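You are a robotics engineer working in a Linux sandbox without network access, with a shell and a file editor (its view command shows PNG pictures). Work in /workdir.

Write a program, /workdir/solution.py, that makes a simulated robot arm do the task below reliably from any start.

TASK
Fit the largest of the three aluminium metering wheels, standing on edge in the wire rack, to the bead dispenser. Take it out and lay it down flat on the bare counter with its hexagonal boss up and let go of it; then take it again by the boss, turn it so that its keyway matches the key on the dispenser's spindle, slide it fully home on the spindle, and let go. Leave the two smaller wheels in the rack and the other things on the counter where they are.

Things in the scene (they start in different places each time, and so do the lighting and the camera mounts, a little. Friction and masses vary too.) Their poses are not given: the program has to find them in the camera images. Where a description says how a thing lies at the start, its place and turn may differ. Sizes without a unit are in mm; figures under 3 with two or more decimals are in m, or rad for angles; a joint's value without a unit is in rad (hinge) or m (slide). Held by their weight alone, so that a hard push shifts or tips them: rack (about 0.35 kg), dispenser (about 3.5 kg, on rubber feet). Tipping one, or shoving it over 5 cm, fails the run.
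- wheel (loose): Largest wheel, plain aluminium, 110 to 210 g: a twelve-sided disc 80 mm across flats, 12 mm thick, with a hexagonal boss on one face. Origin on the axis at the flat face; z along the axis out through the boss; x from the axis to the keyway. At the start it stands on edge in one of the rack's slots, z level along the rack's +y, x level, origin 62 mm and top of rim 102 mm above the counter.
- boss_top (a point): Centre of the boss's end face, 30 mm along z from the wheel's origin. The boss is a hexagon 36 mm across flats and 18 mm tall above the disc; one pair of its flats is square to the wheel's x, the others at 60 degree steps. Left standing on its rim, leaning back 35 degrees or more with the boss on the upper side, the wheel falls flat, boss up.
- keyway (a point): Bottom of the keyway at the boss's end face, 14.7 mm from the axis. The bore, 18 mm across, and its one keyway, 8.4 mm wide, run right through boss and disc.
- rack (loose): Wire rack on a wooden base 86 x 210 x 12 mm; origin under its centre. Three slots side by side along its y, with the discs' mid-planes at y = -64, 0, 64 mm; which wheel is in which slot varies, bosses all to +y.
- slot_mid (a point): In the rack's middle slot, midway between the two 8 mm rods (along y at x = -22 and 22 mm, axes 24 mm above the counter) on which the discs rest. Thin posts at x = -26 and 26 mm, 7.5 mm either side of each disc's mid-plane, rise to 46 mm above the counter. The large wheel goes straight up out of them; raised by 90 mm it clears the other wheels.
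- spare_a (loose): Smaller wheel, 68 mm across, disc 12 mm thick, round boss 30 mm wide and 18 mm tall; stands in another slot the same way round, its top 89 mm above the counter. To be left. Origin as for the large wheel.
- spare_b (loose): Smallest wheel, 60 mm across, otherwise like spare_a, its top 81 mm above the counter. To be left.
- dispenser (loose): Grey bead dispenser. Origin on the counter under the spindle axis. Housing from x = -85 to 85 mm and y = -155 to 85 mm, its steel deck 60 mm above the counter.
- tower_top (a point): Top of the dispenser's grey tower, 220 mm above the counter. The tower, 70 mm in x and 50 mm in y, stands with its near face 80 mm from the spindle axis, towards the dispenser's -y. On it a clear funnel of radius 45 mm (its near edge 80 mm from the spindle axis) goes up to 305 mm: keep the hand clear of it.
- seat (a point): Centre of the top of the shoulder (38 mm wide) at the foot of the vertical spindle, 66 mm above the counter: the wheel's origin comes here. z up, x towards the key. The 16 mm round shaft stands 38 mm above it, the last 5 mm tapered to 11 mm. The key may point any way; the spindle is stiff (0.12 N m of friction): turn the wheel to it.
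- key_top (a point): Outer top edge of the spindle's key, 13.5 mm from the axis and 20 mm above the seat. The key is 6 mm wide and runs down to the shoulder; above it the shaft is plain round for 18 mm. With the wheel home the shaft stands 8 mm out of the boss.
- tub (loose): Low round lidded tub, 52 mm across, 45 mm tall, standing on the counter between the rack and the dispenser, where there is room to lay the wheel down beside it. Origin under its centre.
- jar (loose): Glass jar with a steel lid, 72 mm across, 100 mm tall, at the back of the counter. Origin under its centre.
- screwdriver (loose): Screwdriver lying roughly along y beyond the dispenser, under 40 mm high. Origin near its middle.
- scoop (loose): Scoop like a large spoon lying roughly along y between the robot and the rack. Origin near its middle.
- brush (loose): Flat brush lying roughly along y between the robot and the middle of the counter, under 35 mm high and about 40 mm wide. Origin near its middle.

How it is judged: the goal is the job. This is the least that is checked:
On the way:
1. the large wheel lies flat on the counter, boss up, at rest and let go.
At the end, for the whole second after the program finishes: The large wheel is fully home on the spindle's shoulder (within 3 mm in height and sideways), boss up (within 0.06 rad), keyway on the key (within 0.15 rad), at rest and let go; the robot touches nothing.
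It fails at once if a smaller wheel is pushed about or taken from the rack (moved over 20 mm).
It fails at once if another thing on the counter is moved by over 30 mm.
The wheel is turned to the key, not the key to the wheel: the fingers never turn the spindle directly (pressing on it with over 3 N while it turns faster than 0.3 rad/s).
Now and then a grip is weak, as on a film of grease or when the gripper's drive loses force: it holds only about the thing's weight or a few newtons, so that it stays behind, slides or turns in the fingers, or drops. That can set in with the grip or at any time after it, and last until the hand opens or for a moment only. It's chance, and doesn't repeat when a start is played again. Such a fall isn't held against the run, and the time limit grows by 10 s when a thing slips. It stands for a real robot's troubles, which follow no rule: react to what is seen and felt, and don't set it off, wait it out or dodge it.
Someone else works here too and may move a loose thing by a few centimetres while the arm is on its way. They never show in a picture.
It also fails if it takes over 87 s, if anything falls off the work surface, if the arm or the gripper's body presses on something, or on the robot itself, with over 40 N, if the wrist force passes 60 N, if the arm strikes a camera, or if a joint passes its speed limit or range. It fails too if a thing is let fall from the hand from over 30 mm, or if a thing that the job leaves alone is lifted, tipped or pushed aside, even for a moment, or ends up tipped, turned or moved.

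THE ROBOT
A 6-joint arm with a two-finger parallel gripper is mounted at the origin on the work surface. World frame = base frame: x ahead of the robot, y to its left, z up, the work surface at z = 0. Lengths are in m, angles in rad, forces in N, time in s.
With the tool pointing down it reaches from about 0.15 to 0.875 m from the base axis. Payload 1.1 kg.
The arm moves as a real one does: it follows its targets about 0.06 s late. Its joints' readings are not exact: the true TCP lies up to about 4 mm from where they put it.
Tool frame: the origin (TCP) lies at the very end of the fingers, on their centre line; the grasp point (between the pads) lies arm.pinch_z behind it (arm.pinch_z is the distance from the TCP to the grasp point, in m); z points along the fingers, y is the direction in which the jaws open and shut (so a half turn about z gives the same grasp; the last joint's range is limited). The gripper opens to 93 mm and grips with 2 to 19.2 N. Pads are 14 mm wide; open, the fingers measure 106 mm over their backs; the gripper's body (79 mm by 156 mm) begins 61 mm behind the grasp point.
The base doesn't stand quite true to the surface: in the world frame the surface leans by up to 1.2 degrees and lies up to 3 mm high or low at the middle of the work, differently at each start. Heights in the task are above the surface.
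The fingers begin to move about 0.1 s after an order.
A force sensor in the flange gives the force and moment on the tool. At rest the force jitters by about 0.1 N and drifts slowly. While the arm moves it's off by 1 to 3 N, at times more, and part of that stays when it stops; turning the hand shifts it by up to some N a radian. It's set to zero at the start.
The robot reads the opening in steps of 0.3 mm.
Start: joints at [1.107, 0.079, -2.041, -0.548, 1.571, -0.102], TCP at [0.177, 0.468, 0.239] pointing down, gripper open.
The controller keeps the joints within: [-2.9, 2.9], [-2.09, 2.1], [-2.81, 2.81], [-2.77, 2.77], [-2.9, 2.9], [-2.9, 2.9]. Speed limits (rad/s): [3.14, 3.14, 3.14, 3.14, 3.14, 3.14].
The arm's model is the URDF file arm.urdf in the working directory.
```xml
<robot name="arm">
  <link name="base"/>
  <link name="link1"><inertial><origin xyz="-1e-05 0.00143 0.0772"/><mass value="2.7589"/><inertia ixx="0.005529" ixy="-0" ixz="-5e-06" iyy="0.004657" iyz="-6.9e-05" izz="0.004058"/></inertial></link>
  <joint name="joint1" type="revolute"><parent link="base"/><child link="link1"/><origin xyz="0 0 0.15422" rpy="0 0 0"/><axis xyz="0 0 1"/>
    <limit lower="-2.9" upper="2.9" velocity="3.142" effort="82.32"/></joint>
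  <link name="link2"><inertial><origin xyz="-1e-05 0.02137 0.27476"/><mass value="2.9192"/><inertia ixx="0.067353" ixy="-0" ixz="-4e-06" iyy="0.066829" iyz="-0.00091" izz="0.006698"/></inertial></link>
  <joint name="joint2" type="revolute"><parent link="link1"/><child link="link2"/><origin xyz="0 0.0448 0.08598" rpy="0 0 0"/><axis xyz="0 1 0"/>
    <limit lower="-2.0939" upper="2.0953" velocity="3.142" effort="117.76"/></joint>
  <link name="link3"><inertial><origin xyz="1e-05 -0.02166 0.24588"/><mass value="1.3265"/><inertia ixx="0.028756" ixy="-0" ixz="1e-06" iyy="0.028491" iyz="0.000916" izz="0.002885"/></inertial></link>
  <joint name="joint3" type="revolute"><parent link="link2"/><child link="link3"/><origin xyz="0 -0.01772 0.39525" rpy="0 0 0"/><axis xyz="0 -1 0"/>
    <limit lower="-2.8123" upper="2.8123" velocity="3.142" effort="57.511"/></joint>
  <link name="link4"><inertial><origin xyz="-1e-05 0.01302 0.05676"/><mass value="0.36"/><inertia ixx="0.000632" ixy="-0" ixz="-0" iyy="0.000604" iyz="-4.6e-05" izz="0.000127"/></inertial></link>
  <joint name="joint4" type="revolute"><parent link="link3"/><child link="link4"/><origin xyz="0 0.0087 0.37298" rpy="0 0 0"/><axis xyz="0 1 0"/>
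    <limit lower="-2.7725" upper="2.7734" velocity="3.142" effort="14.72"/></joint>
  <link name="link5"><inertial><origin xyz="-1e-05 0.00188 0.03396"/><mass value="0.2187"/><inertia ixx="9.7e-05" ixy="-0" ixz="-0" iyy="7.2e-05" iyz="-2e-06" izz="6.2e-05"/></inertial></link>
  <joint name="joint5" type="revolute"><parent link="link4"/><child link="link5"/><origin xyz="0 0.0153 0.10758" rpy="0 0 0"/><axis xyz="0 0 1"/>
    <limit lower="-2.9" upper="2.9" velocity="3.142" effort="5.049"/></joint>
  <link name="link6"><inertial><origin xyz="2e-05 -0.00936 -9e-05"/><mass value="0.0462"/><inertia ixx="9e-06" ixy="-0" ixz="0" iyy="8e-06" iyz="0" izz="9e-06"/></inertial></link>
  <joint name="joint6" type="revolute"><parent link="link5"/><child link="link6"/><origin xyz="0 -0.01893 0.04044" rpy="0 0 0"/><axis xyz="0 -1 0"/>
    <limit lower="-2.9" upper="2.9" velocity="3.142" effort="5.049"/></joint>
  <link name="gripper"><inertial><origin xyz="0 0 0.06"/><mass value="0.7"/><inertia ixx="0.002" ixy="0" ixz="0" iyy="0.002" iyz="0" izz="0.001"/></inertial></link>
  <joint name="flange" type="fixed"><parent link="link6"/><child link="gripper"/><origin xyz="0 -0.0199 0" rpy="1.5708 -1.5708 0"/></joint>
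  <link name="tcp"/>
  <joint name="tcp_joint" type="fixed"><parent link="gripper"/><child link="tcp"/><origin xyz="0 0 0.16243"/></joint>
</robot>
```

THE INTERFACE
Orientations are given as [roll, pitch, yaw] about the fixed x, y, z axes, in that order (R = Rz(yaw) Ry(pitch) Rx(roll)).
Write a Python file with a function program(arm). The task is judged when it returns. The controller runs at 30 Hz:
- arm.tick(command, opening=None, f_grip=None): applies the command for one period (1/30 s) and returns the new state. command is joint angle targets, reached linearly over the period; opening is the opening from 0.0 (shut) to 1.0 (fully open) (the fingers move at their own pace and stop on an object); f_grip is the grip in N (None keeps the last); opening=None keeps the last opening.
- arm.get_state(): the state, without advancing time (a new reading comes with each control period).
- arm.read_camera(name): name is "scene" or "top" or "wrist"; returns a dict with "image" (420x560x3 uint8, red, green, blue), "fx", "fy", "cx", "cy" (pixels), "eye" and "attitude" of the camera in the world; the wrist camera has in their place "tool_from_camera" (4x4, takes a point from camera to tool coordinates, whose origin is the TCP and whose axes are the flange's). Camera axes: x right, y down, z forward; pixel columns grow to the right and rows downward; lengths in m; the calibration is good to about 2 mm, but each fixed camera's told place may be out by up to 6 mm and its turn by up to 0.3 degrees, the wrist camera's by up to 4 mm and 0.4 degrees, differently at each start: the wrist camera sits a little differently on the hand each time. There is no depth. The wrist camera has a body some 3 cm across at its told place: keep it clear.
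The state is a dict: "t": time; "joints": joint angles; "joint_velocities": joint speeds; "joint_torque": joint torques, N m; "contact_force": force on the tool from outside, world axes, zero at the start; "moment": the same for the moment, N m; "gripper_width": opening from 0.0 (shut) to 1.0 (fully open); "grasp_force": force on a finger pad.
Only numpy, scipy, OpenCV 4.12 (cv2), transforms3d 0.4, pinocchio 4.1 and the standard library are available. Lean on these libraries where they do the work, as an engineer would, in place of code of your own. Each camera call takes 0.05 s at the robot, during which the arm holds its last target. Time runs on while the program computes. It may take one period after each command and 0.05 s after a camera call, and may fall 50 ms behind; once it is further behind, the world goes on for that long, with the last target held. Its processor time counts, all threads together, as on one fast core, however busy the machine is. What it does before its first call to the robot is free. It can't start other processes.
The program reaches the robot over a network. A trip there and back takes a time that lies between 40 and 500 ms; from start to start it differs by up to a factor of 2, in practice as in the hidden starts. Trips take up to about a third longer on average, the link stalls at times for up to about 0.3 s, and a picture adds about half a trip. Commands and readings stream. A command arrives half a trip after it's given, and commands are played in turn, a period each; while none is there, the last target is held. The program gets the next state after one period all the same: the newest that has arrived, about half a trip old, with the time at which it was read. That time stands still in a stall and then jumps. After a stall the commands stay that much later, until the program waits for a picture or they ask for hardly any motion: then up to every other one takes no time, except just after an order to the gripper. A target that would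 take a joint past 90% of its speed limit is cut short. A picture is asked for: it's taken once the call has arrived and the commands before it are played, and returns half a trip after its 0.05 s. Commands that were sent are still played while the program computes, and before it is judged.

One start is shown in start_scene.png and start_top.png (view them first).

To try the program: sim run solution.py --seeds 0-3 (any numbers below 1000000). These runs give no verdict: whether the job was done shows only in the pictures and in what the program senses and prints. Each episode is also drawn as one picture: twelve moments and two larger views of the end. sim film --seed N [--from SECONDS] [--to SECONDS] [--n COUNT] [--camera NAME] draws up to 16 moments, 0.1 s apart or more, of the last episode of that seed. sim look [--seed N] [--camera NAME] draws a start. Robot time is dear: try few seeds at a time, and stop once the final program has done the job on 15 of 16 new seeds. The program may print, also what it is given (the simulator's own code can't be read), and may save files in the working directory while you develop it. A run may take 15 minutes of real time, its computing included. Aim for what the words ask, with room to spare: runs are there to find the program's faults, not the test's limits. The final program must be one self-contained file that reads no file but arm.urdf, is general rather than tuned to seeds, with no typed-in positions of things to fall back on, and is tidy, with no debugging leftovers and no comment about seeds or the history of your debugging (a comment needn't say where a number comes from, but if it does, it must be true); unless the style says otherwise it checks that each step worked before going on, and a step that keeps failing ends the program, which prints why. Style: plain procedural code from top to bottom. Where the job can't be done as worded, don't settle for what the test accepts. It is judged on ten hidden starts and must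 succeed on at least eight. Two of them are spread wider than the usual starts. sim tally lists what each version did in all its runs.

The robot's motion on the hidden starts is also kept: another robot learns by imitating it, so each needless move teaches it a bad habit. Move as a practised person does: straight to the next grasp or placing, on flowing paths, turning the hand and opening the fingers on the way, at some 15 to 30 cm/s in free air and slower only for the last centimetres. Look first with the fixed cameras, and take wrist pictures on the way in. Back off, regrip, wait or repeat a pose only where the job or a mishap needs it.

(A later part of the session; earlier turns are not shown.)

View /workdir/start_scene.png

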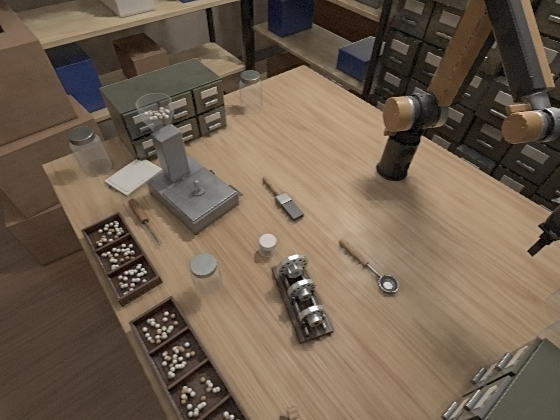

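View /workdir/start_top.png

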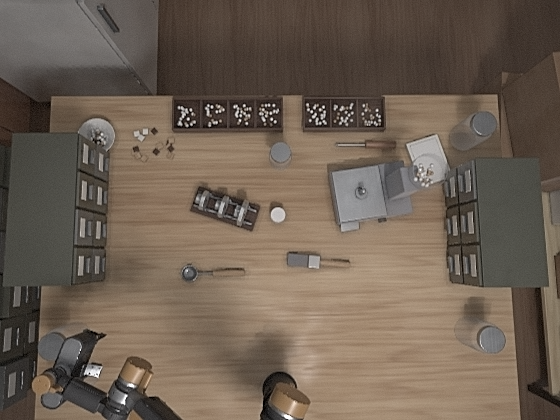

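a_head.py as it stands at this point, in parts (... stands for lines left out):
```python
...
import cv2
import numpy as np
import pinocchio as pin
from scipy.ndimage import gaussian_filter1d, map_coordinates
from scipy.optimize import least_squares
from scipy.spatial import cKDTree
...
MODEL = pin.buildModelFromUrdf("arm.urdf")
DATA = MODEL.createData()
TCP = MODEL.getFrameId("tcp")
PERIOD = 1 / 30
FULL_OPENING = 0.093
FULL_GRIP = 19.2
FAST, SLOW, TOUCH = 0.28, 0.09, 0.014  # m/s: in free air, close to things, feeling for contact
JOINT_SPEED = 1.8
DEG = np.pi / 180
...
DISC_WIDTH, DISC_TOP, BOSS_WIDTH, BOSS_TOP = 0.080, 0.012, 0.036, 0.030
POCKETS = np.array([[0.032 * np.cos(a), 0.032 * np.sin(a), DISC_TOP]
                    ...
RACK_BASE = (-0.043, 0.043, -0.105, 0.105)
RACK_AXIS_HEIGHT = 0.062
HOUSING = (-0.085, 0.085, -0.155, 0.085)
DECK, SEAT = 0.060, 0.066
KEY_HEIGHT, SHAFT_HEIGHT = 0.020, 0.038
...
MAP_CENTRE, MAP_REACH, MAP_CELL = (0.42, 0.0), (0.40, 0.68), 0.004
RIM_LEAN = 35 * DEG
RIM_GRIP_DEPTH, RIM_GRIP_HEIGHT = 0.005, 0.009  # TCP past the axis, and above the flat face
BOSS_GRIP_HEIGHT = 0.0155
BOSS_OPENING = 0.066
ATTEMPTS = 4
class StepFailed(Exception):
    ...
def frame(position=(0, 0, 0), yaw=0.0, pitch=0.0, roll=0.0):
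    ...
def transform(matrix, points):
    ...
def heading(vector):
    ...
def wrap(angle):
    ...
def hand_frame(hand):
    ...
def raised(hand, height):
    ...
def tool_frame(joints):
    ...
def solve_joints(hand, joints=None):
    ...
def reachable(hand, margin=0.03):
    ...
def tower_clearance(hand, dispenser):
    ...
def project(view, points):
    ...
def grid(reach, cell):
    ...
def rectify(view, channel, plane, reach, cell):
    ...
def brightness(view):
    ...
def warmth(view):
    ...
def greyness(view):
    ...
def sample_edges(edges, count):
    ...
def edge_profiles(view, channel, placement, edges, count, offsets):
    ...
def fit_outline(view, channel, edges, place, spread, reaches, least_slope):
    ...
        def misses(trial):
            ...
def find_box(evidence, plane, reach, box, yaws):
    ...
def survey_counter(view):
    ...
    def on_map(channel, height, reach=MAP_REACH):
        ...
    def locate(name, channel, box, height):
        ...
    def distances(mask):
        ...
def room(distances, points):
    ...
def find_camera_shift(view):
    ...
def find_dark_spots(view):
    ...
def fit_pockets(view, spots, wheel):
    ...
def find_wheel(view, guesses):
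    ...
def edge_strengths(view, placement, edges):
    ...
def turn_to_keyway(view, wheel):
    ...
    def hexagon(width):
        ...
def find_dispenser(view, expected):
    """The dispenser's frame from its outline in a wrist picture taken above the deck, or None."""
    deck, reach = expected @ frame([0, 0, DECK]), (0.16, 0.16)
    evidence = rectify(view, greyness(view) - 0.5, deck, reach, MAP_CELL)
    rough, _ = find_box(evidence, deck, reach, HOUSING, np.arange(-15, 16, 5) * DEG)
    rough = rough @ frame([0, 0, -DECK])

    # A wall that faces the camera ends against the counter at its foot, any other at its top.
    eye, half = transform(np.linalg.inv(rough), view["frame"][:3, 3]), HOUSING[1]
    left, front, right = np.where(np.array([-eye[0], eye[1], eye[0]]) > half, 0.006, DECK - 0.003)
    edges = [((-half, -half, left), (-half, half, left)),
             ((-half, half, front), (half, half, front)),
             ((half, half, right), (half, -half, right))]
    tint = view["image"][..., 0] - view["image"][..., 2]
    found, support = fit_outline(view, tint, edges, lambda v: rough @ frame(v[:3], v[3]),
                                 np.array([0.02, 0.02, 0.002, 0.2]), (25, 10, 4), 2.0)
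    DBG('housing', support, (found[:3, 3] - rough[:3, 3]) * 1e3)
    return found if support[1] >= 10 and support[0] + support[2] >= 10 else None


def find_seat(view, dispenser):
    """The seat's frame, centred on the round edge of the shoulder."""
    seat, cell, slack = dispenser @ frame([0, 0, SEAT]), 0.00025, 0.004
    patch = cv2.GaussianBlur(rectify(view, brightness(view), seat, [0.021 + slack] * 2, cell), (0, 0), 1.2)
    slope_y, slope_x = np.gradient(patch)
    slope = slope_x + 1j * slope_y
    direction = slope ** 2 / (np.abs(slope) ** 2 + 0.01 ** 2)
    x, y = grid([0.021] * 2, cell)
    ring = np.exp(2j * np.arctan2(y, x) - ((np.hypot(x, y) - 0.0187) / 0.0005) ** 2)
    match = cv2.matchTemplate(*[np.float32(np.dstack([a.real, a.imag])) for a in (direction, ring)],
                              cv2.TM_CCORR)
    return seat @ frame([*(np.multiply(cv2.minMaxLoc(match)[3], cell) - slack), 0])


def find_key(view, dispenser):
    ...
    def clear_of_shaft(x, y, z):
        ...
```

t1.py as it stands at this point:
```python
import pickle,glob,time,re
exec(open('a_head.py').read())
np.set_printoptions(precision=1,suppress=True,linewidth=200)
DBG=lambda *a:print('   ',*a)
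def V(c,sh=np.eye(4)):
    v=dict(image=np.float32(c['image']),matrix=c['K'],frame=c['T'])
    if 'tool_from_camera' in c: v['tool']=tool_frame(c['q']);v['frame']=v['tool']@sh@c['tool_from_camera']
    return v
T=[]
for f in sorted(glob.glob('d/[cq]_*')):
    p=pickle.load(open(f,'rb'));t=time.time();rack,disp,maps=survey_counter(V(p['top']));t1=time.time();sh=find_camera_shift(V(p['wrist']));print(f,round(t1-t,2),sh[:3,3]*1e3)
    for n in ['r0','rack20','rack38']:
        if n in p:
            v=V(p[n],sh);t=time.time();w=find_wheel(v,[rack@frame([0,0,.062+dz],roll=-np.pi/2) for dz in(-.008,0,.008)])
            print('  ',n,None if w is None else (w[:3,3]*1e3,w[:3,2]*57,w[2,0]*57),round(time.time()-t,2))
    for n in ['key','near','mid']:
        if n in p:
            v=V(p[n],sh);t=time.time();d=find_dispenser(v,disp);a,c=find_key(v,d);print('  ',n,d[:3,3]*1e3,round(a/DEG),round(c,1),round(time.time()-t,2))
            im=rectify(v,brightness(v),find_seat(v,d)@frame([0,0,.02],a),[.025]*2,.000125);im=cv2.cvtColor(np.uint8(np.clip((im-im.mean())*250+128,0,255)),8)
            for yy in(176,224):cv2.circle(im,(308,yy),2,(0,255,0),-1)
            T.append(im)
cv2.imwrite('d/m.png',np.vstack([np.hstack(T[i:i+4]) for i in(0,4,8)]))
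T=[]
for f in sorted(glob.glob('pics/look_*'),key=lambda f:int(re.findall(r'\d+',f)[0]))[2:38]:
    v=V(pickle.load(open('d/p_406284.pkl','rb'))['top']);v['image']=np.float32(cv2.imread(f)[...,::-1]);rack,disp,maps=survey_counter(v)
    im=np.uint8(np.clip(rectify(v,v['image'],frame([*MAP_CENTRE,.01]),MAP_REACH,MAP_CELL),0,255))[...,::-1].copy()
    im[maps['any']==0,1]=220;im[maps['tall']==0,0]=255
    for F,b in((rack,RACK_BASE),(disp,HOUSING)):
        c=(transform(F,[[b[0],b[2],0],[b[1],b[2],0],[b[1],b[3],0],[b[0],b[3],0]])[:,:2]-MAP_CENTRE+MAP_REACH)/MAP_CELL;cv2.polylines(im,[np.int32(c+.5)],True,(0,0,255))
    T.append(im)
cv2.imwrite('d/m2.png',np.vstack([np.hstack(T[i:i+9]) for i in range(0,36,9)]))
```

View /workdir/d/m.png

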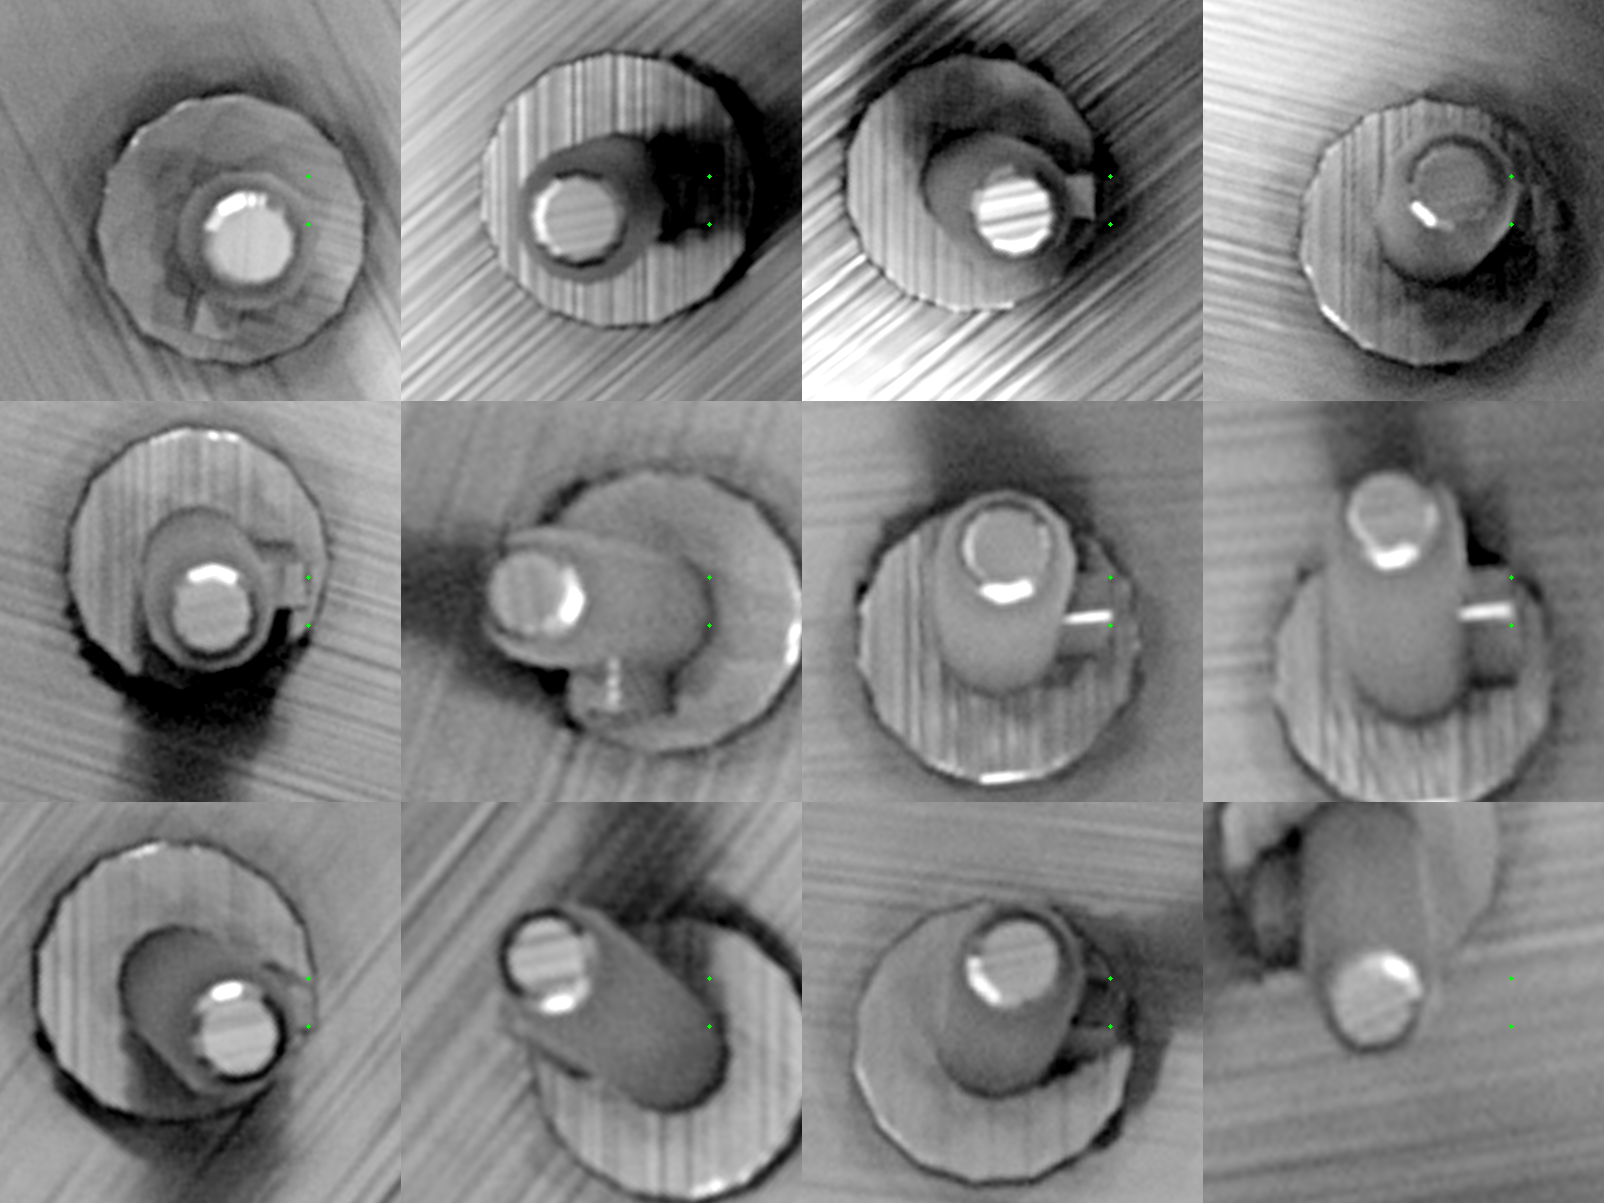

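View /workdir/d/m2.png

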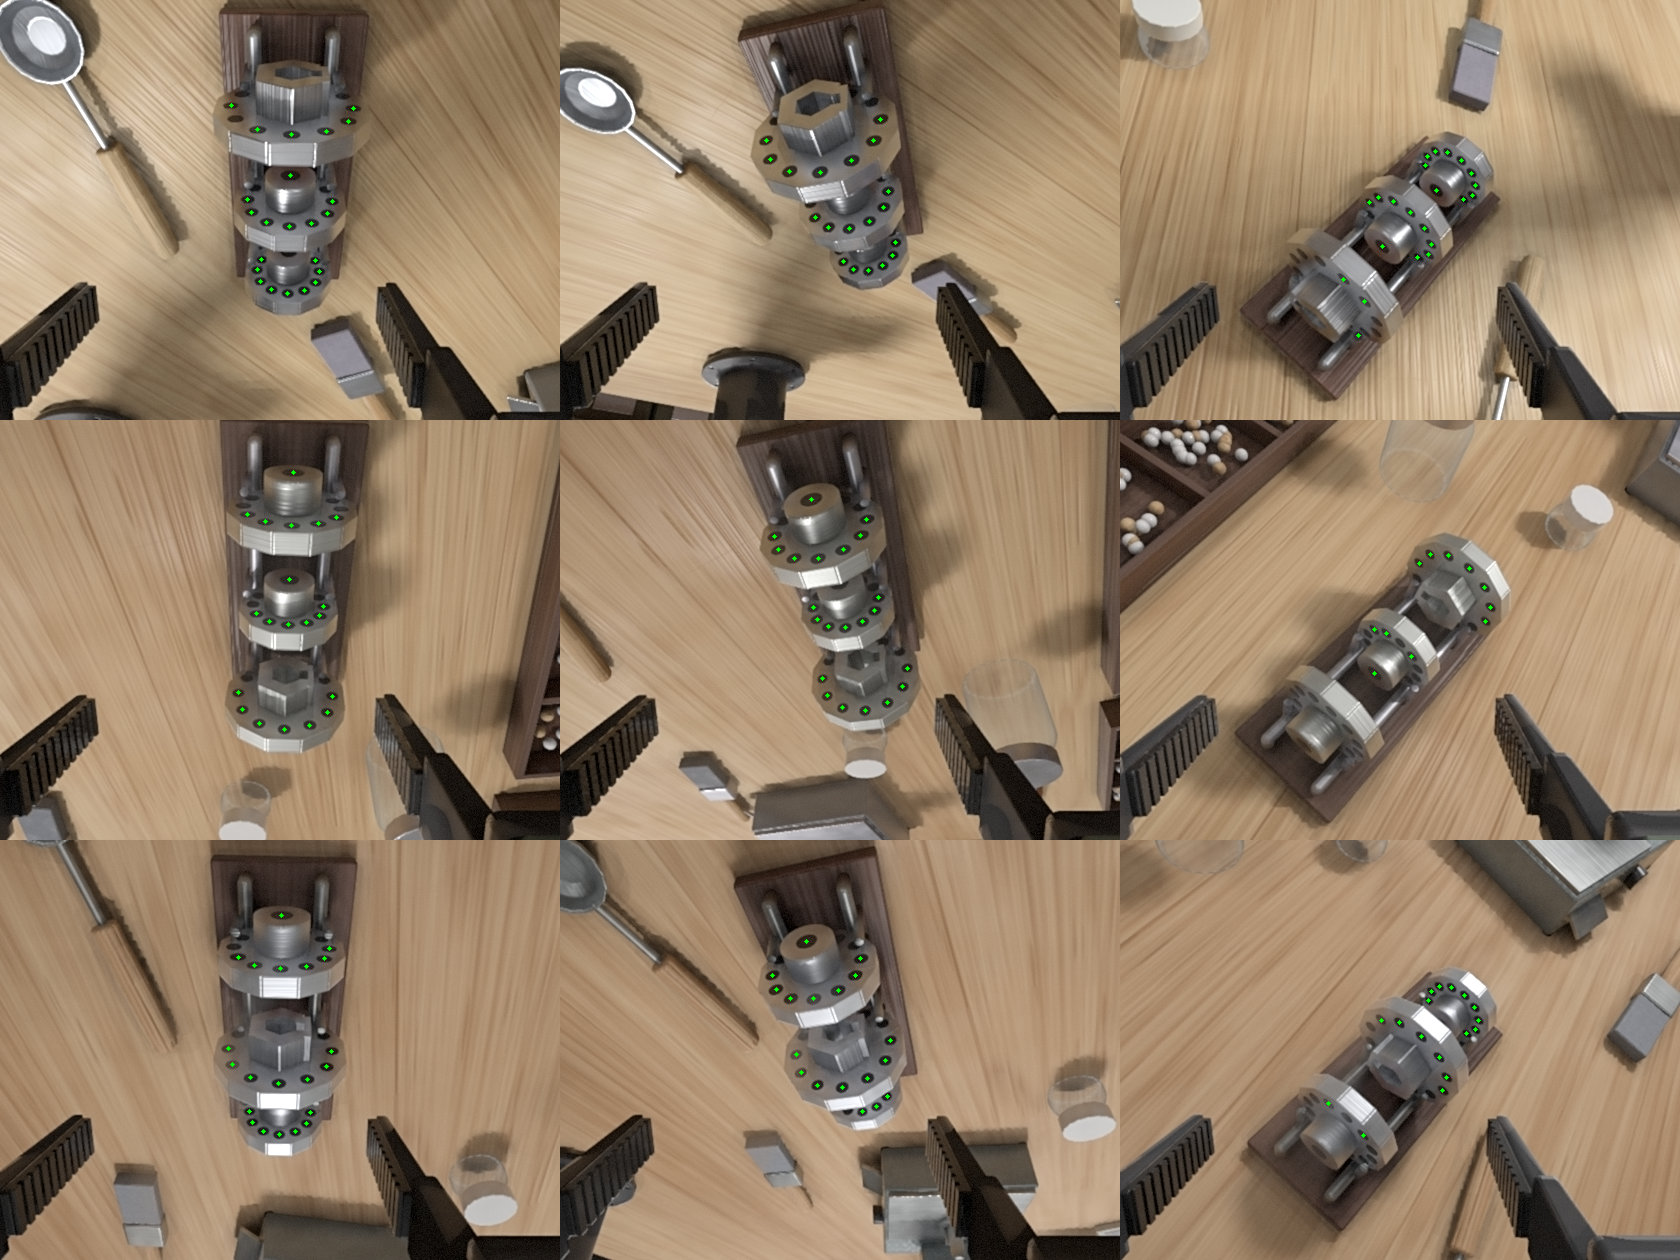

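```bash
cd /workdir; python3 - <<'E'
s=open('a_head.py').read()
s=s.replace("edges = [((-half, -half, left), (-half, half, left)),","edges = [((-half, -half, left), (-half, 0.012, left)),  # a chute hides the rest of this side")
s=s.replace("0.00025, 0.004","0.00025, 0.007")
open('a_head.py','w').write(s)
s=open('t1.py').read()
s=s.replace('d/p_406284','d/q_406284').replace("T=[]\nfor f in sorted(glob.glob('d/[cq]","T=[];O=[]\nfor f in sorted(glob.glob('d/[cq]")
s=s.replace("            T.append(im)","""            T.append(im)
            im=np.uint8(np.clip(rectify(v,v['image'],d@frame([0,0,.057]),[.1]*2,.0004),0,255))[...,::-1].copy()
            for k in range(38,463,12):
                for c in((38,k),(462,k),(k,462)):cv2.circle(im,c,0,(0,255,0),2)
            O.append(im)""")
s=s.replace("cv2.imwrite('d/m.png'","cv2.imwrite('d/m3.png',np.vstack([np.hstack(O[i:i+4]) for i in(0,4,8)]));cv2.imwrite('d/m.png'")
open('t1.py','w').write(s)
E
python3 t1.py | grep -v 'rack\|r0'
```

View /workdir/d/m3.png

View /workdir/d/m2.png

```text
d/c_383661.pkl 0.15 [ 2.8 -0.3  2.8]
    housing [31 36  0] [ 9.  -6.5 -0. ]
    key 44 peak 2.7 [46.2  4.8] seat [-2.2  2. ] eye [-15.6   6.1 211.5]
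   key [ 552.8 -287.5   -0. ] 44 9.3 0.08
d/c_401550.pkl 0.13 [0.4 0.1 1.9]
    housing [22 38 40] [-0.7  1.1 -4.1]
    key 40 peak 13.2 [53.1  9.4] seat [-0.8  0.5] eye [ 28.    4.9 215.6]
   key [ 415.3 -234.9   -4.1] 40 5.6 0.08
d/c_403529.pkl 0.12 [ 1.4  2.6 -0.1]
    housing [24 40 40] [ 6.2  3.8 -9.6]
    key 39 peak 10.0 [  9.7 113.5] seat [-0.7 -1.3] eye [  6.5  29.4 223.8]
   key [ 445.7 -185.    -9.6] 219 11.6 0.08
d/c_417000.pkl 0.12 [-2.   1.   2.6]
    housing [24 37  0] [11.   0.3 -0. ]
    key 167 peak 6.8 [ 6.8 24.3] seat [-3.3  1.5] eye [ -6.4  30.3 210.5]
   key [ 551.2 -223.2   -0. ] 347 3.5 0.07
d/q_383259.pkl 0.13 [0.5 0.4 1.8]
    housing [32 40 36] [  4.9   3.3 -11.7]
    key 162 peak 8.2 [65.8  6.3] seat [-1.  -1.3] eye [ 21.4  35.7 259. ]
   near [ 489.1 -197.   -11.7] 162 10.3 0.08
    housing [31 40 40] [  0.1  -9.3 -11.8]
    key 70 peak 2.5 [7.2 0. ] seat [-0.8  2.5] eye [ 20.9 113.5 296.9]
   mid [ 487.1 -202.   -11.8] 70 71.6 0.08
d/q_391542.pkl 0.13 [ 3.3 -0.2 -0.5]
    housing [32 40 39] [ 4.2  0.6 -9.7]
    key 4 peak 13.6 [111.7   5.4] seat [ 0.  -1.5] eye [-12.   66.3 259.4]
   near [ 550.5 -160.1   -9.7] 4 20.4 0.08
    housing [32 40 37] [ 2.  -8.1 -9.8]
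    key 5 peak 7.1 [105.5  18. ] seat [-0.5 -2.5] eye [  7.7 137.  296.7]
   mid [ 534.  -151.3   -9.8] 5 5.8 0.07
d/q_402658.pkl 0.12 [ 2.9 -0.8  1.5]
    housing [33 40 37] [ 2.6 -0.4 -7.1]
    key 51 peak 10.7 [14.  38.3] seat [ 0.2 -1. ] eye [  2.8  57.8 254.8]
   near [ 480.3 -182.8   -7.1] 231 2.7 0.07
    housing [32 40 34] [ -1.9 -12.8  -7.2]
    key 52 peak 13.2 [11.8 11.1] seat [0.5 6.2] eye [  4.  136.  292.2]
   mid [ 477.1 -191.4   -7.2] 52 1.1 0.07
d/q_406284.pkl 0.12 [2.2 3.  0.9]
    housing [32 40 37] [ 4.2  1.6 -8.9]
    key 174 peak 2.3 [ 7.5 57.5] seat [ 1.  -1.2] eye [ -6.8  65.  257.1]
   near [ 590.  -186.8   -8.9] 354 7.5 0.07
    housing [33 40 37] [  1.6 -16.1  -8.3]
    key 62 peak 1.7 [8.6 1.9] seat [1.2 7. ] eye [ -7.9 143.  294. ]
   mid [ 588.4 -196.6   -8.3] 62 4.4 0.07
```

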